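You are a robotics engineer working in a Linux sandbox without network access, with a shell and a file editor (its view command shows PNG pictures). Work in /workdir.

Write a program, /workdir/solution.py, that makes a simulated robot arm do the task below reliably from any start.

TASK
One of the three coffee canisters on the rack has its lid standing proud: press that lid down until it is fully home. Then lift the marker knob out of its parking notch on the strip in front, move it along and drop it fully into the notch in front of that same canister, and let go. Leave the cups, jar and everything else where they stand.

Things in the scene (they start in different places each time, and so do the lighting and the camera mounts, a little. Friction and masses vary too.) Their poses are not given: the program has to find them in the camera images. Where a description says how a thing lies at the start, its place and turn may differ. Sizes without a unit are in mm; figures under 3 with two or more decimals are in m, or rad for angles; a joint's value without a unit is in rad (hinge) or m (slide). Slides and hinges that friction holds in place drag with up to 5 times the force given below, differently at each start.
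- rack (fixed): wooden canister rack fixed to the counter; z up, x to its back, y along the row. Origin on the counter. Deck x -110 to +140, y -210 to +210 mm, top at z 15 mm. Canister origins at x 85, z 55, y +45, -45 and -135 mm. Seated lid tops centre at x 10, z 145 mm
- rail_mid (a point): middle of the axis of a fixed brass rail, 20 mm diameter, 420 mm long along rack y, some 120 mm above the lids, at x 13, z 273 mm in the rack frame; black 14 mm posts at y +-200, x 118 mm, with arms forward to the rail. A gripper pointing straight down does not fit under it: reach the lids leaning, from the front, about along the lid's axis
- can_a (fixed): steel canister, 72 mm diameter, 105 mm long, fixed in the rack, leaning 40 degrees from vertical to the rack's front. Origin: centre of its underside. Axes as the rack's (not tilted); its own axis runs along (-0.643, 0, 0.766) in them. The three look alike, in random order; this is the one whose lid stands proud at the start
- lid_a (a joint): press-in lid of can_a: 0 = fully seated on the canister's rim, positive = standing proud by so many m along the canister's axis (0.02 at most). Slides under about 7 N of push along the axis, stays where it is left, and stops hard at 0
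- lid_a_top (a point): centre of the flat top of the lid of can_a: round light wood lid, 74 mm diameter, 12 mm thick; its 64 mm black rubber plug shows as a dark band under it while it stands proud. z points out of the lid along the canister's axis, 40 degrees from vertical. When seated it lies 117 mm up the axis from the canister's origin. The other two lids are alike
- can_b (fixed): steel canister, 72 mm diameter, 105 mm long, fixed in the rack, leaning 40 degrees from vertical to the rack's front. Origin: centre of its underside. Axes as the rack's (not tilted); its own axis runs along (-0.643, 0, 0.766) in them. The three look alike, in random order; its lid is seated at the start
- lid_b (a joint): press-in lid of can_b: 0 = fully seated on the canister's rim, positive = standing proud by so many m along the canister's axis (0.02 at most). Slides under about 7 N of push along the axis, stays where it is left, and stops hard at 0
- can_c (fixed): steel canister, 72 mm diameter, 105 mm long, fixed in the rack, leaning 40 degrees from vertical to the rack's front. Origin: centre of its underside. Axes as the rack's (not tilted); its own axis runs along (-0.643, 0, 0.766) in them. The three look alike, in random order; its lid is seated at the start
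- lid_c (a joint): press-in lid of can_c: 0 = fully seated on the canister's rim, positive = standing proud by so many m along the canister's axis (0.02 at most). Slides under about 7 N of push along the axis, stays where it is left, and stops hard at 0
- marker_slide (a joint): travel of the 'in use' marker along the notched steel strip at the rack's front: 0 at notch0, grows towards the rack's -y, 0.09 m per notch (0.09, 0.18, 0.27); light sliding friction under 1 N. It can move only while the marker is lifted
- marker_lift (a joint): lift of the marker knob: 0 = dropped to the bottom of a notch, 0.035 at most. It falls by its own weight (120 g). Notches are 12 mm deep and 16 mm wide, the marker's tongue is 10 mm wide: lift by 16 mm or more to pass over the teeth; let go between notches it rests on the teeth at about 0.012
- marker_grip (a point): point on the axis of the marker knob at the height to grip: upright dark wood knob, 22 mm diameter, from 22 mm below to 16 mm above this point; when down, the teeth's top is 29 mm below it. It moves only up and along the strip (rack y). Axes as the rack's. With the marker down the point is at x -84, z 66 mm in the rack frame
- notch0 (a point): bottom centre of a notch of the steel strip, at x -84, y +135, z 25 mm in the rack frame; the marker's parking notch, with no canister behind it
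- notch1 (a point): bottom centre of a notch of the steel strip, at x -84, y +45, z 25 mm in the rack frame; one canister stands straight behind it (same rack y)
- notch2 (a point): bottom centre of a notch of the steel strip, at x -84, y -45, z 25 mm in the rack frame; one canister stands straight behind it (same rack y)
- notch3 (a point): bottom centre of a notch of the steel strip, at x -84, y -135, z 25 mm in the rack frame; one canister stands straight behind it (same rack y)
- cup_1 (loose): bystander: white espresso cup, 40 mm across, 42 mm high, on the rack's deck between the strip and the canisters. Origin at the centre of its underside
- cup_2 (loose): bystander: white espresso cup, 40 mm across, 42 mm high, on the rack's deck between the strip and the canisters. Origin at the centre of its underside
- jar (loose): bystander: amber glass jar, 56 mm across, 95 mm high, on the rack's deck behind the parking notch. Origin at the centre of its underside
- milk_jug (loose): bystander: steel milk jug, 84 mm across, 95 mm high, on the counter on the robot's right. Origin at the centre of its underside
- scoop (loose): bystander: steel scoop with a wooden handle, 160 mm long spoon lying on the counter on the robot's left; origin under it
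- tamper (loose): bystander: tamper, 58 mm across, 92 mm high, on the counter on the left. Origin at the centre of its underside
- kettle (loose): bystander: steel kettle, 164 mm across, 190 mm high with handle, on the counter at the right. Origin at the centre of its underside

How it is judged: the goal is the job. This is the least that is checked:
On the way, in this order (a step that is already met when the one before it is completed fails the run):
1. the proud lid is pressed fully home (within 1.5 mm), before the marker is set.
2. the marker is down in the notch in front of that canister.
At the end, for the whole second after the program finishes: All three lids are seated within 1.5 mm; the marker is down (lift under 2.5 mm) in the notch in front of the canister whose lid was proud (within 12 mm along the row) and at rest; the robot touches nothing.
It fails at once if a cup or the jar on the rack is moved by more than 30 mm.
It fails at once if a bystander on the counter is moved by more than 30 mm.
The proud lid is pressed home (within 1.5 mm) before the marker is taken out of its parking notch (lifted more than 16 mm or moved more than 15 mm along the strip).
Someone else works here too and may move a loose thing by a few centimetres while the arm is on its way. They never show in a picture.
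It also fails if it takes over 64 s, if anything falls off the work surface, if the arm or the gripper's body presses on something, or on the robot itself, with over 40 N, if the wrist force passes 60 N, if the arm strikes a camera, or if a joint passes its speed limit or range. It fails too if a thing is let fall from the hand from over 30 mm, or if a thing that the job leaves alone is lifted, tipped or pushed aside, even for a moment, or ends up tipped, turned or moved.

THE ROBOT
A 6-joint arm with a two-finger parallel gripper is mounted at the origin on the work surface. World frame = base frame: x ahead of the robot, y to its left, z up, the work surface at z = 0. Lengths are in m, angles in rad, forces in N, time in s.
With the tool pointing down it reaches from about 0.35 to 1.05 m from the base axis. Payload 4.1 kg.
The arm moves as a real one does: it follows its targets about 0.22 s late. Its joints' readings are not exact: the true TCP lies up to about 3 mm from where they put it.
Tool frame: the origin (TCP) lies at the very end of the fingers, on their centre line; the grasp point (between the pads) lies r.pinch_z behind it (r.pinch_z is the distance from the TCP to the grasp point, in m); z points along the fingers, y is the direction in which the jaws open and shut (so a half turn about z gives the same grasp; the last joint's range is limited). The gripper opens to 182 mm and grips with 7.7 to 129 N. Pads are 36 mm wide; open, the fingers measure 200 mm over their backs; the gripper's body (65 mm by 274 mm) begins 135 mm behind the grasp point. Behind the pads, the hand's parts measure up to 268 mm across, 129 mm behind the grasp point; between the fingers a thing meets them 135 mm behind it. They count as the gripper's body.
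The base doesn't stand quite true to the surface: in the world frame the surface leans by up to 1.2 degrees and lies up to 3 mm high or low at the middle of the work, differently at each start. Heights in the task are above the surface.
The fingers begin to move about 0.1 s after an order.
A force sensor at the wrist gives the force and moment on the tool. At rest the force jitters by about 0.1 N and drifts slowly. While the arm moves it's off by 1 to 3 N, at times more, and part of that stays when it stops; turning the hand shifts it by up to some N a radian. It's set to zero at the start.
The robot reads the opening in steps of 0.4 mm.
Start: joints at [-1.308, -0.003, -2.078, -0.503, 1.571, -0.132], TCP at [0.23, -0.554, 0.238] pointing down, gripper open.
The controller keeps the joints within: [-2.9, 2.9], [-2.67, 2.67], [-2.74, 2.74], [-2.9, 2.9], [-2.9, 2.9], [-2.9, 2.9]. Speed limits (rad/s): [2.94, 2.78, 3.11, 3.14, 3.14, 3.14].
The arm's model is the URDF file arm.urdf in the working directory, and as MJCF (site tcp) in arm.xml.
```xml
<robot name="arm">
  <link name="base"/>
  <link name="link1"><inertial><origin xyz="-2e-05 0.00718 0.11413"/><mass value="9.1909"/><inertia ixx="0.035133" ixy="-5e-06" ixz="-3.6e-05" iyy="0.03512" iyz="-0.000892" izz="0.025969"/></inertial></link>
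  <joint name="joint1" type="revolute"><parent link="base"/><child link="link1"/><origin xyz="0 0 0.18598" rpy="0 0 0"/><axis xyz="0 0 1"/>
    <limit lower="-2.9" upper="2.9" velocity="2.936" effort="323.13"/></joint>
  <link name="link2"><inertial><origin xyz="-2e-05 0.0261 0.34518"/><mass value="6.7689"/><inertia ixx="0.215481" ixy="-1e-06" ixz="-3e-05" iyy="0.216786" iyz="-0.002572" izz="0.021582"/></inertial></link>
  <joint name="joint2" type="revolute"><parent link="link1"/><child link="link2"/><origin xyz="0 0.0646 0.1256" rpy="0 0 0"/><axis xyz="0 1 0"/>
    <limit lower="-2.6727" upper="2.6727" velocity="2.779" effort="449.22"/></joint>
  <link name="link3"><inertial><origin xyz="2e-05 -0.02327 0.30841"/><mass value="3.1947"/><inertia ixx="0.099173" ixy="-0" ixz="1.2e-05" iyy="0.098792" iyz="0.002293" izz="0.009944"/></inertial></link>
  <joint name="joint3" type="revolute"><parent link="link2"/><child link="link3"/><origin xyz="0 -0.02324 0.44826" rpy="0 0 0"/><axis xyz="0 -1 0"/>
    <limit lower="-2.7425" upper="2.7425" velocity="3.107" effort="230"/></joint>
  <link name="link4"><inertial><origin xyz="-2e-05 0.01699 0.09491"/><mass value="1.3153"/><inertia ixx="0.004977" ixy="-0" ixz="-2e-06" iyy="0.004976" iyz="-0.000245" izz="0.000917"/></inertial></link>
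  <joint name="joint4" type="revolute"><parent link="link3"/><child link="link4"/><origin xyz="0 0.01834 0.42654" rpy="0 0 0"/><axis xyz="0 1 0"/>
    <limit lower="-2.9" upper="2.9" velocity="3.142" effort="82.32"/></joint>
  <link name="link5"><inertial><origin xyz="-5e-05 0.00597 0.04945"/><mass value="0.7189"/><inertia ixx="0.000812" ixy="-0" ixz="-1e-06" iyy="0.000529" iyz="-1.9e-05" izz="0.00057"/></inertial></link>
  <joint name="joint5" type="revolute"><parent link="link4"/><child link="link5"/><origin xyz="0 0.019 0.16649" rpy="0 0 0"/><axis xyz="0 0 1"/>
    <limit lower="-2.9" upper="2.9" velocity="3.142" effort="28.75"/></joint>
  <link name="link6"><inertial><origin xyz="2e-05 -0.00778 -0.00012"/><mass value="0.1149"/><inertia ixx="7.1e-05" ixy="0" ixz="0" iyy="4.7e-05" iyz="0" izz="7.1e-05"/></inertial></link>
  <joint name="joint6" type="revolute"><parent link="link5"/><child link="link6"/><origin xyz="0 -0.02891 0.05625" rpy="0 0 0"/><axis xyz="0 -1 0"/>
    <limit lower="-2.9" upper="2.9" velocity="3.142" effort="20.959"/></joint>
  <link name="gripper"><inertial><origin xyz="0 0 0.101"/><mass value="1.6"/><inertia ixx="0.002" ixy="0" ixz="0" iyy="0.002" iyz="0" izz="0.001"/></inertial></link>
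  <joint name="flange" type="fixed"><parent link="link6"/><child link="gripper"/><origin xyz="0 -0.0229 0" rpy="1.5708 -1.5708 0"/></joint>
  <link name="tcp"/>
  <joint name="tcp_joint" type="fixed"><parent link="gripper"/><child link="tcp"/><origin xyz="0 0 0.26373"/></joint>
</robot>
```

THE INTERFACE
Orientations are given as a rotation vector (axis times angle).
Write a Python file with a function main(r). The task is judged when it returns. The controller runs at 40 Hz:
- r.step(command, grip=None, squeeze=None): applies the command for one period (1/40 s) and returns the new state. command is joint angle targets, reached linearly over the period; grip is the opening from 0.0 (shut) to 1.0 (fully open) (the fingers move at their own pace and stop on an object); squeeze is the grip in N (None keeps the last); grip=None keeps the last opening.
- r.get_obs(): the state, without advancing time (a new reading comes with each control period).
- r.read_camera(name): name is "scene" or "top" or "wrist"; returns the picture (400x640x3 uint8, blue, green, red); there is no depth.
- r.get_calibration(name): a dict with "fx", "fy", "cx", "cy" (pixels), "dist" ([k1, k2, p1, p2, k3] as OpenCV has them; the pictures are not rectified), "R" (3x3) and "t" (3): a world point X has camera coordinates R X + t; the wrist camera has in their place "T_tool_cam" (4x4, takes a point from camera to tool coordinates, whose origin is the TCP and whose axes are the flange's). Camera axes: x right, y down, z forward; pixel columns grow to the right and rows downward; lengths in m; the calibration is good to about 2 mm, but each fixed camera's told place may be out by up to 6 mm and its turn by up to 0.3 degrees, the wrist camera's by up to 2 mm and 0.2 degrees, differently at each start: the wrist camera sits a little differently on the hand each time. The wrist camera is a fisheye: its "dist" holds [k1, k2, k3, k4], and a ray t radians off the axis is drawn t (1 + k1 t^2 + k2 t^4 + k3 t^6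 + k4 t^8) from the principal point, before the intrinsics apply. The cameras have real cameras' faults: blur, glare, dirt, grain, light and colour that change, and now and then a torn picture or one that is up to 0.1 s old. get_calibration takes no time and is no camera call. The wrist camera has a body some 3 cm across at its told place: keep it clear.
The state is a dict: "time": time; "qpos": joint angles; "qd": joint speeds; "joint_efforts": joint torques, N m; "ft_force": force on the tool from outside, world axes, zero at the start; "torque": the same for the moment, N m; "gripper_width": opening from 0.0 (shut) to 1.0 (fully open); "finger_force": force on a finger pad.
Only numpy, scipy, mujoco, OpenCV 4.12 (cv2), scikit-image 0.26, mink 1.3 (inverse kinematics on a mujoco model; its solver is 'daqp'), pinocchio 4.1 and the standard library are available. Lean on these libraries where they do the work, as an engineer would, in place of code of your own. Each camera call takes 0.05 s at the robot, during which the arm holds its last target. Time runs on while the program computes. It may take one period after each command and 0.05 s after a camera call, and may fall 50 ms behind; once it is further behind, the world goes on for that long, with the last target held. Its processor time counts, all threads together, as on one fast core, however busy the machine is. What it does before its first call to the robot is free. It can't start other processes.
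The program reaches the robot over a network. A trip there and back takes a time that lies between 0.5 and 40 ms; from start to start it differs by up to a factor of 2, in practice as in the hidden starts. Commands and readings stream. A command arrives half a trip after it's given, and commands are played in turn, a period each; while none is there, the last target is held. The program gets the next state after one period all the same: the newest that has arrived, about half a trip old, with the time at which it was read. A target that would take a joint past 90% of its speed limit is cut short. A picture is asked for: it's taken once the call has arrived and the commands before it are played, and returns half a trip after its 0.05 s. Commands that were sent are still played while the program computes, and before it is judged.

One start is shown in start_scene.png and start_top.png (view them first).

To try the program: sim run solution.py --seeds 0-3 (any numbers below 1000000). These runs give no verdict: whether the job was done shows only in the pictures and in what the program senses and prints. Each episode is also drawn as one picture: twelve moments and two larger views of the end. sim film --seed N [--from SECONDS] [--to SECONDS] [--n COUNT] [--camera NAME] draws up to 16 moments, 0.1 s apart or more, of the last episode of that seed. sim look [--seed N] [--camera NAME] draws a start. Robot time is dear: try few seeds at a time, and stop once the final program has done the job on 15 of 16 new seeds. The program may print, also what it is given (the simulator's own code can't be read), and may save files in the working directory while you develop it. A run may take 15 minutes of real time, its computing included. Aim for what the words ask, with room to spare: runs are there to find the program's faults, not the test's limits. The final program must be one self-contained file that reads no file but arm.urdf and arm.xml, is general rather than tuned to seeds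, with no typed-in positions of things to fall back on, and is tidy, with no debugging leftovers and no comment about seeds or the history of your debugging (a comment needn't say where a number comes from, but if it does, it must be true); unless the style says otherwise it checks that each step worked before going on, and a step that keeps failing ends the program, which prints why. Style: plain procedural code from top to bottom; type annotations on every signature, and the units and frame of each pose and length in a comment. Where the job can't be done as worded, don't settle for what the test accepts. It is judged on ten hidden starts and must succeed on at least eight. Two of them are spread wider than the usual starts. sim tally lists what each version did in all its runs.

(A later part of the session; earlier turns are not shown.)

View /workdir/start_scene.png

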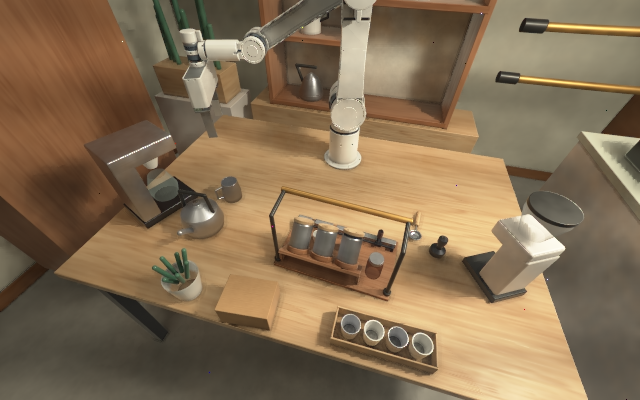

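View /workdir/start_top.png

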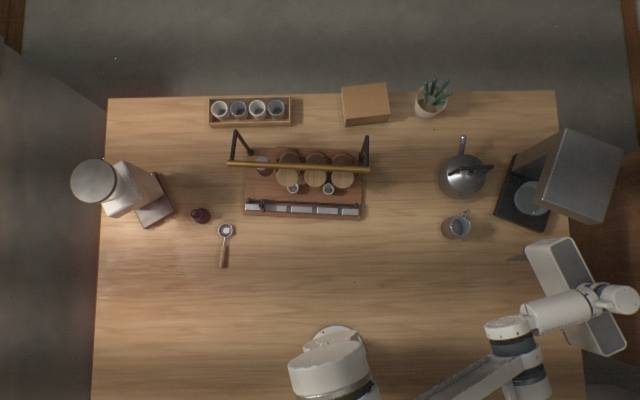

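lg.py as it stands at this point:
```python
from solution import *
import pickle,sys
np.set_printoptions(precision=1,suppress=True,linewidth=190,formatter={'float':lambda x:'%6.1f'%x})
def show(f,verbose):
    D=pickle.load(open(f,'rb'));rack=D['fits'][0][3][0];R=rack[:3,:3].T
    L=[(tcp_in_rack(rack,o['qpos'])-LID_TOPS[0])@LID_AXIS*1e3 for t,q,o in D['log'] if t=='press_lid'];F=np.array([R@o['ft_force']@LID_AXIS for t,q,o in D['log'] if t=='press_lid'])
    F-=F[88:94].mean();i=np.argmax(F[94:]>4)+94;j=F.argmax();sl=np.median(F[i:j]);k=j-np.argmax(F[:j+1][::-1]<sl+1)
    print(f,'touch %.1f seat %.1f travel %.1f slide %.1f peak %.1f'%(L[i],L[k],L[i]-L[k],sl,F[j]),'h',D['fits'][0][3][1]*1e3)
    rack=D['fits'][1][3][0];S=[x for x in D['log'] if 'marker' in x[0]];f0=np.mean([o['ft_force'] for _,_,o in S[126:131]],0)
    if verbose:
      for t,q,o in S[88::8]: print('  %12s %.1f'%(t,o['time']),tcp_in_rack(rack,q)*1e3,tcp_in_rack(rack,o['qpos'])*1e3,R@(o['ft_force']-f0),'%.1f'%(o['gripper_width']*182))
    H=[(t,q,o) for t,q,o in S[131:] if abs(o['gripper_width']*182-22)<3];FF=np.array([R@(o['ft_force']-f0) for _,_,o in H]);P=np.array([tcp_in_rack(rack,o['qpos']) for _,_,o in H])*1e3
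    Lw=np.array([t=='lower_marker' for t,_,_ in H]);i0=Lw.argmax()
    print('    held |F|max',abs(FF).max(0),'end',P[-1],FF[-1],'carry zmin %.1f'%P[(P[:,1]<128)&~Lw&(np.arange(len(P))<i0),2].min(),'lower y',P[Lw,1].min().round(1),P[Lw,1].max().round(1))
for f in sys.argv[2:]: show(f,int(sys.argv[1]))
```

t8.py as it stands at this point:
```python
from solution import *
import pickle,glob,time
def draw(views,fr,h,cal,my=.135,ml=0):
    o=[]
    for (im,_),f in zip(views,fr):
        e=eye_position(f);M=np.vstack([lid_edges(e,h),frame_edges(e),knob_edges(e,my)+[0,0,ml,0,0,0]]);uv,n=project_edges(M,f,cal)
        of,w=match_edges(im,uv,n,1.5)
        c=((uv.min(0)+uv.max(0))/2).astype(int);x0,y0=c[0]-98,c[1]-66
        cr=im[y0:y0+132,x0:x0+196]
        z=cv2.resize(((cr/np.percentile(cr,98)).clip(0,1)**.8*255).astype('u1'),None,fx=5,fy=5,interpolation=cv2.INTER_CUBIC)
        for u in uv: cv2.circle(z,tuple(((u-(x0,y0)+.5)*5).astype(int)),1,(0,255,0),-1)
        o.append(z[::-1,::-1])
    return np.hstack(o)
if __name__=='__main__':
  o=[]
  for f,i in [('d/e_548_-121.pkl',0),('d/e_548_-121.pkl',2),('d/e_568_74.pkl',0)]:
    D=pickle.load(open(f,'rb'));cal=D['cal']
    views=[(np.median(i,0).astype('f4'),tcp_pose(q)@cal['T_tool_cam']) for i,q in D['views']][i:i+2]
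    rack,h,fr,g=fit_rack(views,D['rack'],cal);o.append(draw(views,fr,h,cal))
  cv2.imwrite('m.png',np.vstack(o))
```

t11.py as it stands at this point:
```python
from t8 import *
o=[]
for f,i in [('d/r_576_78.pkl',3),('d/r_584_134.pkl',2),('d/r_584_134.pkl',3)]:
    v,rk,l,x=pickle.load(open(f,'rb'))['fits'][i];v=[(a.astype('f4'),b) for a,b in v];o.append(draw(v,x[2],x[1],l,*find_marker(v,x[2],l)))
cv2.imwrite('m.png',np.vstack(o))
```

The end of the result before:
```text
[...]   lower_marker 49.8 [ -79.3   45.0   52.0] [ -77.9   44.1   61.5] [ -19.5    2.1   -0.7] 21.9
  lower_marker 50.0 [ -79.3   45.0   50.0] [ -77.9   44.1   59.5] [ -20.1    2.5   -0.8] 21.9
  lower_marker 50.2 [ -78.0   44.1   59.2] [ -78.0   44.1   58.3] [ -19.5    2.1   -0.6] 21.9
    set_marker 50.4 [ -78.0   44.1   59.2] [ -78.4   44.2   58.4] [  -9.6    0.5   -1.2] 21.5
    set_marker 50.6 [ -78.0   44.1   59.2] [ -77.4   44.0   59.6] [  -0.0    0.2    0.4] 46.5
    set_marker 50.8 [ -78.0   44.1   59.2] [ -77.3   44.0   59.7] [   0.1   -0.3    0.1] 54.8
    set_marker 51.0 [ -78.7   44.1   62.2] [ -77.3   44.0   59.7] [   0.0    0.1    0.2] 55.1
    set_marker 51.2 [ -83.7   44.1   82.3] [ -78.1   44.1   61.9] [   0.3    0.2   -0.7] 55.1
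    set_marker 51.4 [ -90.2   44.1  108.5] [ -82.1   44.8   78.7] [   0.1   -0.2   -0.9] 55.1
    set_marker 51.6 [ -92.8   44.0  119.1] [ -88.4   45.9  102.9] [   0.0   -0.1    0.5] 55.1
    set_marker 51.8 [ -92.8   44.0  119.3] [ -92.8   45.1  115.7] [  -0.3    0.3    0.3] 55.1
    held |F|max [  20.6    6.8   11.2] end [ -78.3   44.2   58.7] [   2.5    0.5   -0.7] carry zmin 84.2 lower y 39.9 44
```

```bash
cd /workdir; awk 'length>105{print FILENAME": "FNR": "length}' solution.py; sed -n 1,62p solution.py; sed -n '/^# -* motion/,/^def align/p' solution.py
```

```bash
cd /workdir; sim run solution.py --seeds 1000-1007
```

```text
"""Press the proud canister lid home, then set the marker in the notch in front of it.

The top camera finds the rack roughly. Two wrist-camera views then give its full pose, the
height of each lid and the place of the marker. Contacts are made under force watch, and each
half of the job is checked with a fresh pair of views.

Lengths are in m, angles in rad, forces in N, times in s. Poses are 4x4 matrices.
World frame: the robot's base. Rack frame: origin on the counter, x to the rack's back,
y along the row, z up. Tool frame: origin at the fingertips (TCP), z along the fingers.
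"""
from typing import Any

import cv2
import mink
import mujoco
import numpy as np
from scipy.optimize import least_squares
from scipy.spatial.transform import Rotation

Array = np.ndarray
View = tuple[Array, Array]  # wrist picture (float BGR), camera pose in the world frame (m)

# The rack: lengths in m, rack frame.
X_AXIS, Y_AXIS, Z_AXIS = np.eye(3)
LID_TILT = np.radians(40)  # rad from vertical
LID_AXIS = np.array([-np.sin(LID_TILT), 0.0, np.cos(LID_TILT)])  # unit vector out of a lid
LID_RADIUS, LID_THICKNESS = 0.0366, 0.012  # the radius as it shows in pictures
BEVEL = 0.002  # rounding of the wooden edges
NOTCH_Y = np.array([0.135, 0.045, -0.045, -0.135])  # parking notch, then one per canister
LID_TOPS = np.array([(0.085, y, 0.055) for y in NOTCH_Y[1:]]) + 0.117 * LID_AXIS  # when seated
NOTCH_HALF_WIDTH, NOTCH_DEPTH = 0.008, 0.012
STRIP_X, STRIP_HALF_WIDTH, STRIP_HALF_LENGTH, TEETH_Z = -0.084, 0.011, 0.2, 0.037
DECK_FRONT, DECK_BACK, DECK_HALF_LENGTH, DECK_Z = -0.11, 0.14, 0.21, 0.015
RAIL_X, RAIL_Z, RAIL_RADIUS, RAIL_HALF_LENGTH = 0.013, 0.273, 0.01, 0.21
POST_X, POST_Y, POST_RADIUS = 0.118, 0.2, 0.007
KNOB_RADIUS, KNOB_END_RADIUS = 0.011, 0.0085  # it narrows at both ends
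KNOB_BOTTOM_Z, KNOB_GRIP_Z, KNOB_TOP_Z = 0.044, 0.068, 0.082  # with the marker down

# The hand: TCP positions in m, rack frame; leans in rad from straight down.
STAGING = np.array([-0.06, -0.045, 0.36])  # in front of the rail and above it
VIEWPOINTS = np.array([[-0.05, -0.17, 0.24], [-0.05, 0.12, 0.24]])
STAGING_LEAN, VIEW_LEAN, KNOB_LEAN = 0.9, 0.8, 0.42
TRANSIT_Z = 0.48  # m, world frame: TCP height that clears everything on the counter
FULL_OPENING, KNOB_OPENING = 0.182, 0.055  # m between the pads
KNOB_SQUEEZE = 10.0  # N, light so that the pads can slip across the strip
PASSING_LIFT, CARRY_LIFT = 0.016, 0.025  # m of marker lift: least that clears the teeth, and aimed for
# Joint angles (rad) with the wrist turned over and the hand high in front of the base. With the
# wrist as it is at the start, leaning towards the rack would fold the elbow past its limit.
WRIST_OVER = np.array([-0.15, -0.1, -1.6, 2.25, -np.pi / 2, 0.0])
JOINT_RANGE = np.array([2.9, 2.67, 2.74, 2.9, 2.9, 2.9]) - 0.03  # rad, either way

DT = 1 / 40  # s, control period
SETTLE = 0.45  # s for the arm to catch up with its target
TIME_LIMIT = 64.0  # s
BUMP_FORCE = 20.0  # N of unexpected force that stops a move

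cv2.setNumThreads(1)
ARM = mink.Configuration(mujoco.MjModel.from_xml_path("arm.xml"))
TCP_TASK = mink.FrameTask("tcp", "site", position_cost=1.0, orientation_cost=1.0)


# ---------------------------------------------------------------- geometry and kinematics
# ---------------------------------------------------------------- motion

def ease(seconds: float) -> Array:
    """Minimum-jerk progress from 0 to 1, one value per control period."""
    t = np.linspace(0, 1, round(seconds / DT) + 1)[1:]
    return t ** 3 * (10 - 15 * t + 6 * t ** 2)


def hold(r: Any, q: Array, seconds: float = SETTLE) -> Array:
    """Keep the joint target `q`. Returns the wrist force at the end (N, world axes)."""
    forces = [r.step(q)["ft_force"] for _ in range(round(seconds / DT))]
    return np.mean(forces[-5:], axis=0)


def follow(r: Any, path: list[Array], watched: Array) -> tuple[Array, bool]:
    """Play joint targets (rad), stopping on a bump along the `watched` directions (world axes).

    Returns the last target and whether the whole path was played.
    """
    rest = r.get_obs()["ft_force"]
    for q in path:
        state = r.step(q)
        if np.linalg.norm(watched @ (state["ft_force"] - rest)) > BUMP_FORCE:
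            r.step(state["qpos"])
            return state["qpos"], False
    return path[-1], True


def line_path(q: Array, target: Array, seconds: float) -> list[Array]:
    """Joint targets that take the TCP in a straight line to the world pose `target` (m)."""
    start = tcp_pose(q)
    turn = Rotation.from_matrix(start[:3, :3].T @ target[:3, :3]).as_rotvec()
    path = [q]
    for s in ease(seconds):
        rotation = start[:3, :3] @ Rotation.from_rotvec(s * turn).as_matrix()
        path.append(solve_ik(pose(rotation, (1 - s) * start[:3, 3] + s * target[:3, 3]), path[-1]))
    return path[1:]


def move(r: Any, path: list[Array]) -> Array:
    """Play joint targets (rad) that should meet nothing. Returns the last one."""
    q, clear = follow(r, path, np.eye(3))
    if not clear:
        raise RuntimeError("the hand met something where the way should be free")
    return q


def move_hand(r: Any, q: Array, rack: Array, point: Array, lean: float, seconds: float) -> Array:
    """Move straight through free space to `point` (m, rack frame). Returns the joint target."""
    return move(r, line_path(q, hand_pose(rack, point, lean), seconds))


def set_opening(r: Any, q: Array, opening: float) -> None:
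    """Order the fingers to `opening` (m between the pads)."""
    r.step(q, grip=opening / FULL_OPENING, squeeze=KNOB_SQUEEZE)


# ---------------------------------------------------------------- steps of the job

def require_time(r: Any, seconds: float, purpose: str) -> None:
    """End the job if less than `seconds` is left."""
    if r.get_obs()["time"] + seconds > TIME_LIMIT:
        raise RuntimeError(f"no time is left to {purpose}")


def go_to_rack(r: Any, rack: Array) -> Array:
    """Rise, then swing to the rack (world pose, m) while turning the wrist over."""
    q = r.get_obs()["qpos"]
    set_opening(r, q, 0.0)
    raised = tcp_pose(q)
    raised[2, 3] = TRANSIT_Z
    q = move(r, line_path(q, raised, 1.1))
    q = move(r, [q + s * (WRIST_OVER - q) for s in ease(2.8)])
    return move_hand(r, q, rack, STAGING, STAGING_LEAN, 1.2)


def survey(r: Any, q: Array, rack: Array) -> tuple[Array, Array, Array, tuple[float, float]]:
    """Look at the rack from both sides, given its world pose so far (m).

    Returns the joint target, the rack's world pose, each lid's height above its seat (m), and
    the marker's y (m, rack frame) and lift (m).
    """
    lens = r.get_calibration("wrist")
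    for shift in (0.0, 0.03, -0.03):  # m along the row, to dodge glare or dirt on the lens
        require_time(r, 5.5, "look at the rack")
        views = []
        for point in VIEWPOINTS + shift * Y_AXIS:
            q = move_hand(r, q, rack, point, VIEW_LEAN, 1.4)
            hold(r, q)
            picture = photograph(r, "wrist")
            views.append((picture, tcp_pose(r.get_obs()["qpos"]) @ lens["T_tool_cam"]))
        fitted, heights, frames, quality = fit_rack(views, rack, lens)
        lowest, middle, _ = np.sort(heights)
        if quality > 0.55 and middle - lowest < 0.004:
            marker_y, lift = find_marker(views, frames, lens)
            print(f"Seen (mm): lids {(heights * 1e3).round(1)} proud, "
                  f"marker at y {marker_y * 1e3:.0f} and {lift * 1e3:.0f} up.")
            return q, fitted, heights, (marker_y, lift)
        print(f"Unclear views: {quality:.0%} of the outline found, lids at {heights.round(4)} m.")
    raise RuntimeError("the wrist camera's views do not match the rack")


def press_lid(r: Any, q: Array, rack: Array, lid: int, height: float) -> tuple[Array, bool]:
    """Push a lid standing `height` m proud along its axis with the shut fingertips.

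    It is home when the force climbs well above the force it slid at. Returns the joint target
    and whether that hard stop was felt at about the place of the seat.
    """
    clear = LID_TOPS[lid] + 0.05 * LID_AXIS  # m, rack frame
    q = move_hand(r, q, rack, clear, LID_TILT, 1.2)
    q = move_hand(r, q, rack, LID_TOPS[lid] + (height + 0.009) * LID_AXIS, LID_TILT, 0.7)
    rest = hold(r, q)
    target, outward = tcp_pose(q), rack[:3, :3] @ LID_AXIS  # world frame
    stop_force, touch_level, sliding_forces = 42.0, None, []  # N; m above the seat; N
    while True:
        state = r.step(q)
        force = (state["ft_force"] - rest) @ outward
        level = (tcp_in_rack(rack, state["qpos"]) - LID_TOPS[lid]) @ LID_AXIS
        if force > stop_force or (tcp_in_rack(rack, q) - LID_TOPS[lid]) @ LID_AXIS < -0.014:
            break
        if touch_level is None and force > 3.5:
            touch_level = level
        if touch_level is not None and touch_level - level > 0.002:
            sliding_forces.append(force)
            stop_force = min(np.median(sliding_forces) + 12, 46.0)
        # The arm runs on after a stop, so the speed (m/s) falls as the force grows.
        target[:3, 3] -= DT * np.clip((48 - force) * 1e-4, 0.0008, 0.0035) * outward
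        q = solve_ik(target, q)
    home = force > stop_force and abs(level) < 0.008
    print(f"Pressed lid {lid + 1}: {force:.0f} N at {level * 1e3:+.1f} mm from the seat as seen.")
    q = state["qpos"]
    for q in line_path(q, hand_pose(rack, clear, LID_TILT), 0.9):
        r.step(q)
    return q, home


def align_along_row(r: Any, q: Array, rack: Array, y: float) -> Array:
```

```text
seed 1000: ran (44.22 s, 1.66 s of it while the program computed)
  peaks (forces smoothed over 0.04 s; joint_speed as a share of its limit): {'wrist_N': 31.15, 'joint_speed': 0.66}
  printed:
    Seen (mm): lids [-0.3  0.3 12.1] proud, marker at y 135 and 0 up.
    Pressed lid 3: 24 N at -0.1 mm from the seat as seen.
    Seen (mm): lids [ 0.2  0.9 -0.2] proud, marker at y 135 and 0 up.
    Seen (mm): lids [ 0.3  0.8 -0.3] proud, marker at y -137 and 0 up.
    Done: lid 3 is home and the marker is down in notch 3.
seed 1001: ran (44.98 s, 1.73 s of it while the program computed)
  peaks (forces smoothed over 0.04 s; joint_speed as a share of its limit): {'wrist_N': 29.04, 'joint_speed': 0.66}
  printed:
    Seen (mm): lids [-1.   1.  14.2] proud, marker at y 134 and 0 up.
    Pressed lid 3: 23 N at +1.5 mm from the seat as seen.
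    Seen (mm): lids [-0.4  1.2  0.4] proud, marker at y 134 and 0 up.
    Seen (mm): lids [-0.7  1.5  0.7] proud, marker at y -136 and 0 up.
    Done: lid 3 is home and the marker is down in notch 3.
seed 1002: ran (43.48 s, 1.68 s of it while the program computed)
  peaks (forces smoothed over 0.04 s; joint_speed as a share of its limit): {'wrist_N': 30.79, 'joint_speed': 0.66}
  printed:
    Seen (mm): lids [ 0.1 10.8 -0. ] proud, marker at y 134 and 0 up.
    Pressed lid 2: 25 N at -0.8 mm from the seat as seen.
    Seen (mm): lids [ 1.1 -0.2  0.3] proud, marker at y 133 and 0 up.
    Seen (mm): lids [ 0.6 -0.4  0.4] proud, marker at y -46 and 0 up.
    Done: lid 2 is home and the marker is down in notch 2.
seed 1003: ran (43.45 s, 1.57 s of it while the program computed)
  peaks (forces smoothed over 0.04 s; joint_speed as a share of its limit): {'wrist_N': 32.23, 'joint_speed': 0.66}
  printed:
    Seen (mm): lids [ 0.4 15.1 -0.4] proud, marker at y 135 and 0 up.
    Pressed lid 2: 26 N at +1.2 mm from the seat as seen.
    Seen (mm): lids [ 0.3 -0.3  0.3] proud, marker at y 136 and 0 up.
    Seen (mm): lids [ 0.2 -0.1  0.1] proud, marker at y -46 and 0 up.
    Done: lid 2 is home and the marker is down in notch 2.
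seed 1004: ran (43.62 s, 1.68 s of it while the program computed)
  peaks (forces smoothed over 0.04 s; joint_speed as a share of its limit): {'wrist_N': 31.74, 'joint_speed': 0.66}
  printed:
    Seen (mm): lids [13.6 -0.4  0.5] proud, marker at y 135 and 0 up.
    Pressed lid 1: 24 N at -0.1 mm from the seat as seen.
    Seen (mm): lids [ 0.9 -0.2  0.3] proud, marker at y 134 and 0 up.
    Seen (mm): lids [ 1.  -0.5  0.5] proud, marker at y 46 and 0 up.
    Done: lid 1 is home and the marker is down in notch 1.
seed 1005: ran (43.49 s, 1.73 s of it while the program computed)
  peaks (forces smoothed over 0.04 s; joint_speed as a share of its limit): {'wrist_N': 29.44, 'joint_speed': 0.66}
  printed:
    Seen (mm): lids [-0.4  0.4 10.3] proud, marker at y 135 and 0 up.
    Pressed lid 3: 24 N at -0.7 mm from the seat as seen.
    Seen (mm): lids [ 0.2 -0.1  0.1] proud, marker at y 134 and 0 up.
    Seen (mm): lids [0.5 0.  0. ] proud, marker at y -137 and 0 up.
    Done: lid 3 is home and the marker is down in notch 3.
seed 1006: ran (42.93 s, 1.81 s of it while the program computed)
  peaks (forces smoothed over 0.04 s; joint_speed as a share of its limit): {'wrist_N': 34.07, 'joint_speed': 0.66}
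  printed:
    Seen (mm): lids [ 0.1  9.9 -0. ] proud, marker at y 136 and 0 up.
    Pressed lid 2: 26 N at +2.6 mm from the seat as seen.
    Seen (mm): lids [ 0.7  0.1 -0. ] proud, marker at y 135 and 0 up.
    Seen (mm): lids [ 0.7  0.2 -0.1] proud, marker at y -47 and 0 up.
    Done: lid 2 is home and the marker is down in notch 2.
seed 1007: ran (42.35 s, 1.79 s of it while the program computed)
  peaks (forces smoothed over 0.04 s; joint_speed as a share of its limit): {'wrist_N': 32.03, 'joint_speed': 0.66}
  printed:
    Seen (mm): lids [ 9.5 -0.   0.1] proud, marker at y 135 and 0 up.
    Pressed lid 1: 24 N at +1.5 mm from the seat as seen.
    Seen (mm): lids [-0.   0.4  0. ] proud, marker at y 135 and 0 up.
    Seen (mm): lids [-0.2  0.4  0.2] proud, marker at y 45 and 0 up.
    Done: lid 1 is home and the marker is down in notch 1.
seed 1000 drawn, picture: /workdir/pics/film_22_1000.png
seed 1001 drawn, picture: /workdir/pics/film_22_1001.png
seed 1002 drawn, picture: /workdir/pics/film_22_1002.png
seed 1003 drawn, picture: /workdir/pics/film_22_1003.png
seed 1004 drawn, picture: /workdir/pics/film_22_1004.png
seed 1005 drawn, picture: /workdir/pics/film_22_1005.png
seed 1006 drawn, picture: /workdir/pics/film_22_1006.png
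seed 1007 drawn, picture: /workdir/pics/film_22_1007.png
8 run
```

```bash
cd /workdir; sim run solution.py --seeds 1008-1015 | tee run2.txt | grep -v drawn; sim tally solution.py
```

```text
seed 1008: ran (44.6 s, 1.73 s of it while the program computed)
  peaks (forces smoothed over 0.04 s; joint_speed as a share of its limit): {'wrist_N': 28.05, 'joint_speed': 0.66}
  printed:
    Seen (mm): lids [-1.2  9.5  1.2] proud, marker at y 134 and 0 up.
    Pressed lid 2: 22 N at -0.1 mm from the seat as seen.
    Seen (mm): lids [-0.1  0.2  0.8] proud, marker at y 134 and 0 up.
    Seen (mm): lids [ 0.1 -0.1  0.1] proud, marker at y -48 and 0 up.
    Done: lid 2 is home and the marker is down in notch 2.
seed 1009: ran (43.27 s, 1.73 s of it while the program computed)
  peaks (forces smoothed over 0.04 s; joint_speed as a share of its limit): {'wrist_N': 34.24, 'joint_speed': 0.66}
  printed:
    Seen (mm): lids [-0.5 10.6  0.5] proud, marker at y 135 and 0 up.
    Pressed lid 2: 25 N at +1.4 mm from the seat as seen.
    Seen (mm): lids [ 0.1 -0.   0.5] proud, marker at y 136 and 0 up.
    Seen (mm): lids [ 0.  -0.   0.4] proud, marker at y -46 and 0 up.
    Done: lid 2 is home and the marker is down in notch 2.
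seed 1010: ran (42.74 s, 1.76 s of it while the program computed)
  peaks (forces smoothed over 0.04 s; joint_speed as a share of its limit): {'wrist_N': 33.58, 'joint_speed': 0.66}
  printed:
    Seen (mm): lids [11.6 -0.1  0.1] proud, marker at y 134 and 0 up.
    Pressed lid 1: 24 N at +2.8 mm from the seat as seen.
    Seen (mm): lids [-1.1  1.6  1.1] proud, marker at y 134 and 0 up.
    Seen (mm): lids [-1.   1.2  1. ] proud, marker at y 44 and 0 up.
    Done: lid 1 is home and the marker is down in notch 1.
seed 1011: ran (41.82 s, 1.77 s of it while the program computed)
  peaks (forces smoothed over 0.04 s; joint_speed as a share of its limit): {'wrist_N': 34.83, 'joint_speed': 0.66}
  printed:
    Seen (mm): lids [-0.4  8.   0.4] proud, marker at y 134 and 0 up.
    Pressed lid 2: 25 N at +1.5 mm from the seat as seen.
    Seen (mm): lids [ 0.8 -0.2  0.2] proud, marker at y 134 and 0 up.
    Seen (mm): lids [ 0.8 -0.3  0.3] proud, marker at y -46 and 0 up.
    Done: lid 2 is home and the marker is down in notch 2.
seed 1012: ran (45.48 s, 1.69 s of it while the program computed)
  peaks (forces smoothed over 0.04 s; joint_speed as a share of its limit): {'wrist_N': 31.94, 'joint_speed': 0.66}
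  printed:
    Seen (mm): lids [-0.6  0.6 12.9] proud, marker at y 135 and 0 up.
    Pressed lid 3: 25 N at -0.6 mm from the seat as seen.
    Seen (mm): lids [ 0.9  0.8 -0.7] proud, marker at y 135 and 0 up.
    Seen (mm): lids [ 0.8  0.9 -0.8] proud, marker at y -139 and 3 up.
    Done: lid 3 is home and the marker is down in notch 3.
seed 1013: ran (42.76 s, 1.64 s of it while the program computed)
  peaks (forces smoothed over 0.04 s; joint_speed as a share of its limit): {'wrist_N': 31.27, 'joint_speed': 0.66}
  printed:
    Seen (mm): lids [-0.  11.8  0.1] proud, marker at y 134 and 0 up.
    Pressed lid 2: 25 N at +0.4 mm from the seat as seen.
    Seen (mm): lids [-0.3  1.   0.3] proud, marker at y 134 and 0 up.
    Seen (mm): lids [2. 2. 2.] proud, marker at y -47 and 0 up.
    Done: lid 2 is home and the marker is down in notch 2.
seed 1014: ran (42.91 s, 1.69 s of it while the program computed)
  peaks (forces smoothed over 0.04 s; joint_speed as a share of its limit): {'wrist_N': 31.34, 'joint_speed': 0.66}
  printed:
    Seen (mm): lids [12.1  0.   0. ] proud, marker at y 134 and 0 up.
    Pressed lid 1: 24 N at +0.5 mm from the seat as seen.
    Seen (mm): lids [-0.9  2.   1. ] proud, marker at y 134 and 0 up.
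    Seen (mm): lids [-1.2  1.9  1.2] proud, marker at y 43 and 0 up.
    Done: lid 1 is home and the marker is down in notch 1.
seed 1015: ran (43.93 s, 1.74 s of it while the program computed)
  peaks (forces smoothed over 0.04 s; joint_speed as a share of its limit): {'wrist_N': 29.2, 'joint_speed': 0.66}
  printed:
    Seen (mm): lids [13.4 -0.   0.1] proud, marker at y 135 and 0 up.
    Pressed lid 1: 24 N at +0.4 mm from the seat as seen.
    Seen (mm): lids [-0.2  0.2  0.5] proud, marker at y 135 and 0 up.
    Seen (mm): lids [ 0.1 -0.   0. ] proud, marker at y 47 and 0 up.
    Done: lid 1 is home and the marker is down in notch 1.
8 run
version 1, p0.py: 2 runs, on seeds 1-2; peak wrist force 0 N, highest fall 0 mm, largest shift of a thing to be left alone 0 mm
version 2, e1.py: 1 runs, on seeds 1; peak wrist force 2 N, highest fall 0 mm, largest shift of a thing to be left alone 0 mm
version 3, e2.py: 2 runs, on seeds 2-3; peak wrist force 46 N, highest fall 0 mm, largest shift of a thing to be left alone 0 mm
version 4, dev.py: 3 runs, on seeds 1,4-5; peak wrist force 32 N, highest fall 0 mm, largest shift of a thing to be left alone 0 mm
version 5, dev.py: 3 runs, on seeds 11,21,39; peak wrist force 35 N, highest fall 0 mm, largest shift of a thing to be left alone 0 mm
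version 6, dev1.py: 1 runs, on seeds 35; peak wrist force 46 N, highest fall 0 mm, largest shift of a thing to be left alone 0 mm
version 7, dev2.py: 1 runs, on seeds 15; peak wrist force 30 N, highest fall 0 mm, largest shift of a thing to be left alone 0 mm
version 8, dev1.py: 1 runs, on seeds 35; peak wrist force 32 N, highest fall 0 mm, largest shift of a thing to be left alone 0 mm
version 9, solution.py as it stands: 16 runs, on seeds 1000-1015; peak wrist force 35 N, highest fall 0 mm, largest shift of a thing to be left alone 0 mm
```

```bash
cd /workdir; mv d/r_* old/; cat solution.py wrap.py > dev.py; sim run dev.py --seeds 1012,1013 | grep -v drawn; python3 lg.py 0 d/r_*; cat > t11.py <<'E'
from t8 import *
o=[]
for f in sorted(glob.glob('d/r_*')):
    v,rk,l,x=pickle.load(open(f,'rb'))['fits'][-1];v=[(a.astype('f4'),b) for a,b in v];o.append(draw(v,x[2],x[1],l,*find_marker(v,x[2],l)))
cv2.imwrite('m.png',np.vstack(o))
E
python3 t11.py
```

View /workdir/m.png

```text
seed 1012: ran (45.64 s, 1.85 s of it while the program computed)
  peaks (forces smoothed over 0.04 s; joint_speed as a share of its limit): {'wrist_N': 32.09, 'joint_speed': 0.66}
  printed:
       fit [525.8 -46.3   2.3] [-0.6  0.6 12.9] 0.84 10.3
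    Seen (mm): lids [-0.6  0.6 12.9] proud, marker at y 135 and 0 up.
    Pressed lid 3: 25 N at -0.6 mm from the seat as seen.
       fit [525.8 -46.5   2.3] [ 1.   0.8 -0.7] 0.84 25.2
    Seen (mm): lids [ 1.   0.8 -0.7] proud, marker at y 134 and 0 up.
       fit [525.8 -46.4   2.2] [ 1.   0.9 -0.9] 0.85 44.1
    Seen (mm): lids [ 1.   0.9 -0.9] proud, marker at y -138 and 3 up.
    Done: lid 3 is home and the marker is down in notch 3.
    d/r_532_-49.pkl
seed 1013: ran (43.03 s, 1.94 s of it while the program computed)
  peaks (forces smoothed over 0.04 s; joint_speed as a share of its limit): {'wrist_N': 32.05, 'joint_speed': 0.66}
  printed:
       fit [504.  -21.9  -4. ] [-0.  11.8  0.1] 0.79 10.3
    Seen (mm): lids [-0.  11.8  0.1] proud, marker at y 134 and 0 up.
    Pressed lid 2: 25 N at +0.4 mm from the seat as seen.
       fit [504.5 -22.   -3.9] [ 0.7 -0.   0.1] 0.81 24.4
    Seen (mm): lids [ 0.7 -0.   0.1] proud, marker at y 134 and 0 up.
       fit [504.4 -22.   -3.9] [ 0.7 -0.2  0.2] 0.8 41.5
    Seen (mm): lids [ 0.7 -0.2  0.2] proud, marker at y -47 and 0 up.
    Done: lid 2 is home and the marker is down in notch 2.
    d/r_504_-21.pkl
2 run
d/r_504_-21.pkl touch 10.9 seat 0.5 travel 10.4 slide 11.7 peak 32.6 h [  -0.0   11.8    0.1]
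    held |F|max [  21.0    2.7    2.5] end [ -78.4  -45.2   58.3] [  -1.4    1.0   -0.4] carry zmin 82.9 lower y -45.6 -44.8
d/r_532_-49.pkl touch 12.6 seat -0.4 travel 13.0 slide 11.7 peak 32.5 h [  -0.6    0.6   12.9]
    held |F|max [  20.3    5.8    4.8] end [ -78.6 -135.8   58.5] [   0.1    1.1    1.2] carry zmin 82.7 lower y -136.4 -134.7
```

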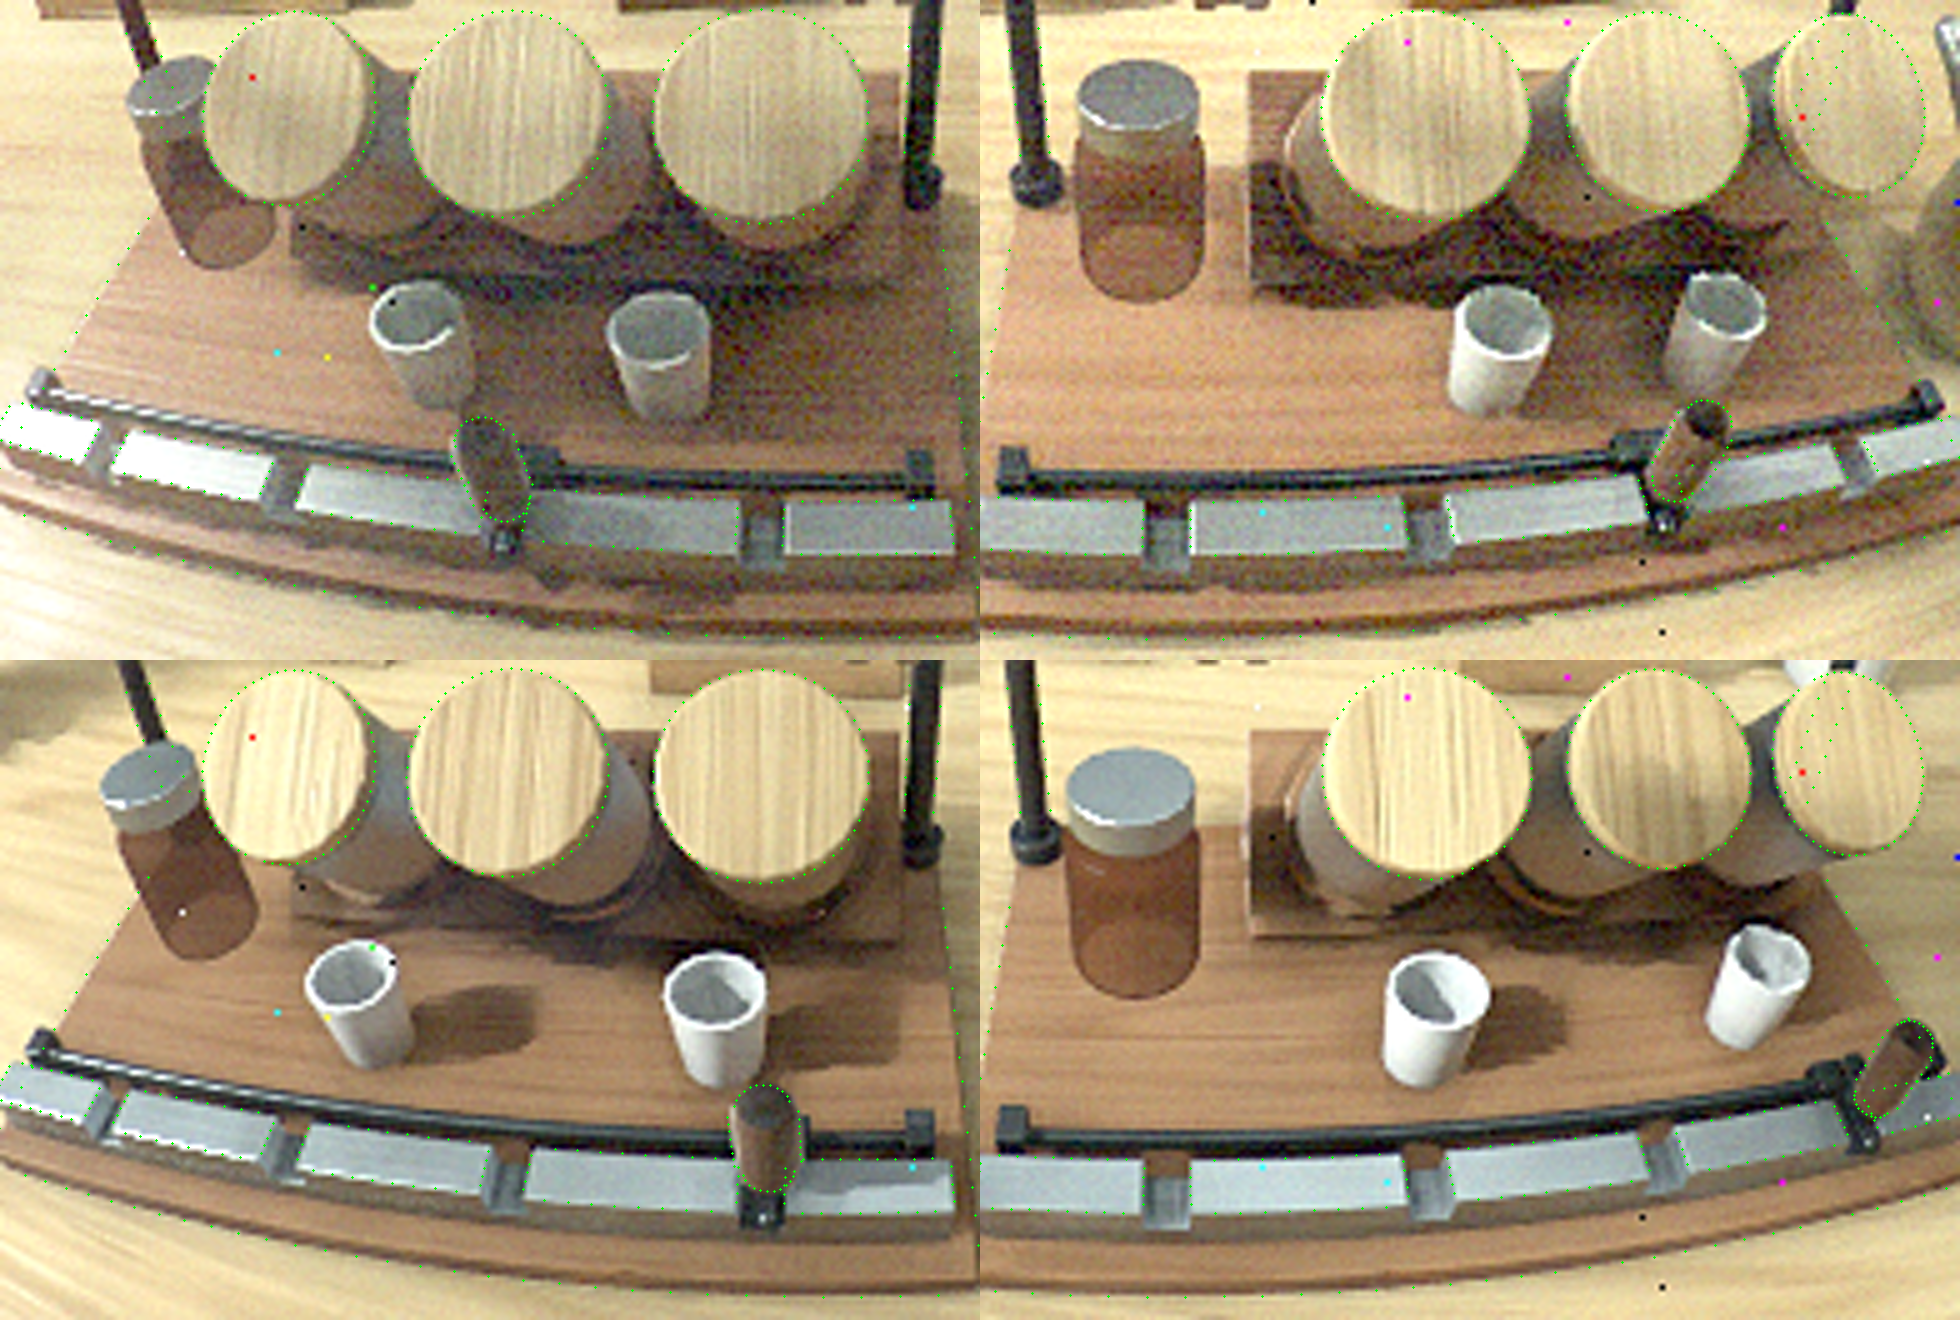

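```bash
cd /workdir; python3 lg.py 1 d/r_532* | cut -c1-120 | tail -n 56; cat > t12.py <<'E'
from t8 import *
D=pickle.load(open('d/r_532_-49.pkl','rb'));o=[]
for i,y in((1,-.135),(2,-.135)):
  v,rk,l,x=D['fits'][i];row=[]
  for (im,_),f in zip(v,x[2]):
    c=project(np.array([[-.084,y,.05]]),f,l)[0];row.append(cv2.resize(cv2.getRectSubPix(im,(50,50),tuple(c)),None,fx=12,fy=12,interpolation=cv2.INTER_CUBIC)[::-1,::-1])
  o+=row
v,rk,l,x=D['fits'][1];c=project(np.array([[-.084,.135,.05]]),x[2][1],l)[0];p=cv2.resize(cv2.getRectSubPix(v[1][0],(50,50),tuple(c)),None,fx=12,fy=12,interpolation=cv2.INTER_CUBIC)[::-1,::-1]
cv2.imwrite('m.png',np.hstack([p,o[2],o[3]])*1.8)
E
python3 t12.py
```

View /workdir/m.png

```text
    set_marker 28.6 [ -79.3  133.5   57.5] [ -80.6  133.8   56.8] [  -0.1    0.3    0.1] 55.1
    set_marker 28.8 [ -79.3  133.5   57.5] [ -80.8  133.8   56.9] [   0.1    0.2   -0.2] 55.1
    set_marker 29.0 [ -79.3  133.5   57.5] [ -80.8  133.9   57.0] [   0.3    9.0   -0.2] 26.1
    set_marker 29.2 [ -79.3  133.5   57.5] [ -80.6  133.9   57.3] [  -3.2    4.5   -3.6] 21.9
    set_marker 29.4 [ -79.3  133.5   57.6] [ -80.6  133.9   57.3] [  -3.5    4.6   -3.7] 21.9
    set_marker 29.6 [ -79.3  133.5   60.8] [ -80.6  133.9   57.3] [  -3.4    4.5   -3.7] 21.9
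    set_marker 29.8 [ -79.3  133.5   68.8] [ -80.6  133.8   59.7] [  -3.5    4.7   -4.3] 21.9
    set_marker 30.0 [ -79.3  133.5   77.6] [ -80.5  133.6   66.5] [  -4.1    2.2   -0.9] 21.9
    set_marker 30.2 [ -79.3  133.5   82.1] [ -80.3  133.5   74.9] [  -5.0    0.7   -0.8] 21.9
    set_marker 30.4 [ -79.3  133.5   82.5] [ -80.2  133.5   80.6] [  -5.6    0.1   -1.0] 21.9
    set_marker 30.6 [ -79.3  133.5   82.5] [ -80.2  133.4   82.2] [  -5.5   -0.4   -0.3] 21.9
    set_marker 30.8 [ -79.3  133.5   82.5] [ -80.2  133.4   82.5] [  -5.0   -0.7   -0.9] 21.9
    set_marker 31.0 [ -79.3  132.4   82.5] [ -80.2  133.4   82.5] [  -5.2   -0.6   -0.9] 21.9
    set_marker 31.2 [ -79.3  126.6   82.5] [ -80.2  133.4   82.6] [  -4.8   -0.7   -1.0] 21.9
    set_marker 31.4 [ -79.3  114.1   82.5] [ -80.2  130.7   82.6] [  -5.1    1.9   -0.9] 21.9
    set_marker 31.6 [ -79.3   94.2   82.5] [ -80.1  120.5   82.8] [  -6.3    2.6   -1.0] 21.9
    set_marker 31.8 [ -79.3   67.6   82.5] [ -80.2  103.1   83.3] [  -5.0    3.3   -0.8] 21.9
    set_marker 32.0 [ -79.3   35.9   82.5] [ -79.7   78.3   85.3] [  -8.9    3.1   -1.0] 21.9
    set_marker 32.2 [ -79.3    1.4   82.5] [ -79.6   48.3   85.3] [  -8.7    2.7   -1.0] 21.9
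    set_marker 32.4 [ -79.3  -33.2   82.5] [ -79.5   14.7   85.1] [ -10.1    2.9   -0.4] 21.9
    set_marker 32.6 [ -79.3  -65.4   82.5] [ -79.4  -20.0   85.1] [ -10.2    3.4   -0.9] 21.9
    set_marker 32.8 [ -79.3  -92.7   82.5] [ -79.3  -53.0   85.0] [  -9.7    2.8   -0.2] 21.9
    set_marker 33.0 [ -79.3 -113.5   82.5] [ -79.2  -82.0   84.9] [  -9.4    2.1   -0.3] 21.9
    set_marker 33.2 [ -79.3 -127.0   82.5] [ -79.2 -104.9   84.8] [  -9.4    1.8   -0.6] 21.9
    set_marker 33.4 [ -79.3 -133.5   82.5] [ -79.1 -120.8   84.8] [  -8.3    2.8   -0.4] 21.9
    set_marker 33.6 [ -79.3 -135.0   82.5] [ -79.1 -129.6   84.8] [  -8.5    2.2   -0.9] 21.9
    set_marker 33.8 [ -79.3 -135.0   82.5] [ -79.1 -132.8   84.8] [  -8.8    2.1   -0.9] 21.9
    set_marker 34.0 [ -79.3 -135.0   82.5] [ -79.1 -133.4   84.9] [  -8.4    2.5   -0.5] 21.9
    set_marker 34.2 [ -79.3 -136.5   82.5] [ -79.1 -133.5   84.9] [  -8.4    2.5   -0.9] 21.9
    set_marker 34.4 [ -79.3 -136.5   82.5] [ -79.1 -134.5   85.0] [  -8.7    2.4   -0.5] 21.9
  lower_marker 34.6 [ -79.3 -135.0   82.0] [ -79.1 -135.0   84.9] [  -8.6    2.2   -0.3] 21.9
  lower_marker 34.8 [ -79.3 -135.0   80.0] [ -79.1 -135.0   84.9] [  -9.0    2.0   -0.4] 21.9
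  lower_marker 35.0 [ -79.3 -135.0   78.0] [ -79.2 -134.9   84.8] [  -8.6    1.3   -0.3] 21.9
  lower_marker 35.2 [ -79.3 -135.0   76.0] [ -79.3 -134.8   83.4] [  -7.0   -0.2   -0.5] 21.9
  lower_marker 35.4 [ -79.3 -135.0   74.0] [ -79.1 -135.0   81.7] [  -9.6    2.4   -0.6] 21.9
  lower_marker 35.6 [ -79.3 -135.0   72.0] [ -78.9 -135.3   80.0] [ -13.4    2.0   -0.4] 21.9
  lower_marker 35.8 [ -79.3 -135.0   70.0] [ -78.6 -135.6   78.3] [ -17.2    2.5   -0.5] 21.9
  lower_marker 36.0 [ -79.3 -135.0   68.0] [ -78.3 -136.1   76.5] [ -18.3    2.3   -0.1] 21.9
  lower_marker 36.2 [ -79.3 -135.0   66.0] [ -78.0 -136.4   74.7] [ -19.6    1.4   -0.1] 21.9
  lower_marker 36.4 [ -79.3 -135.0   64.0] [ -78.1 -136.3   72.5] [ -19.6    0.0   -0.0] 21.9
  lower_marker 36.6 [ -79.3 -135.0   62.0] [ -78.1 -136.3   70.5] [ -19.9    0.1   -0.4] 21.9
  lower_marker 36.8 [ -79.3 -135.0   60.0] [ -78.1 -136.2   68.5] [ -19.4   -0.1   -0.4] 21.9
  lower_marker 37.0 [ -79.3 -135.0   58.0] [ -78.0 -136.2   66.5] [ -19.6   -0.1   -0.4] 21.9
  lower_marker 37.2 [ -79.3 -135.0   56.0] [ -78.0 -136.2   64.4] [ -19.8    0.7    0.0] 21.9
  lower_marker 37.4 [ -79.3 -135.0   54.0] [ -78.0 -136.2   62.5] [ -20.0    0.2    2.1] 21.9
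  lower_marker 37.6 [ -79.3 -135.0   52.0] [ -78.1 -135.9   60.7] [ -19.4    3.2    3.4] 21.9
  lower_marker 37.8 [ -78.1 -135.9   59.4] [ -78.1 -135.9   58.6] [ -19.6    2.5    2.7] 21.9
  lower_marker 38.0 [ -78.1 -135.9   59.4] [ -78.2 -135.9   58.3] [ -16.5    4.0    1.9] 21.9
    set_marker 38.2 [ -78.1 -135.9   59.4] [ -78.6 -135.8   58.5] [   0.1    1.1    1.2] 24.5
    set_marker 38.4 [ -78.1 -135.9   59.4] [ -78.3 -136.2   59.2] [   0.1    0.0    0.6] 53.6
    set_marker 38.6 [ -78.1 -135.9   59.5] [ -78.3 -136.2   59.2] [  -0.0   -0.0    0.5] 55.1
    set_marker 38.8 [ -80.8 -135.9   70.2] [ -78.4 -136.1   59.4] [   0.1   -0.2    0.2] 55.1
    set_marker 39.0 [ -87.3 -135.9   96.3] [ -80.0 -134.4   67.4] [   0.3    0.2   -0.3] 55.1
    set_marker 39.2 [ -92.4 -135.9  116.4] [ -84.2 -134.0   90.1] [   0.1   -0.4   -0.1] 55.1
    set_marker 39.4 [ -93.1 -135.9  119.4] [ -90.6 -135.7  110.9] [  -0.2    0.2    0.8] 55.1
    held |F|max [  20.3    5.8    4.8] end [ -78.6 -135.8   58.5] [   0.1    1.1    1.2] carry zmin 82.7 lower y -136.4 
[ WARN:0@0.320] global loadsave.cpp:1063 imwrite_ Unsupported depth image for selected encoder is fallbacked to CV_8U.
```

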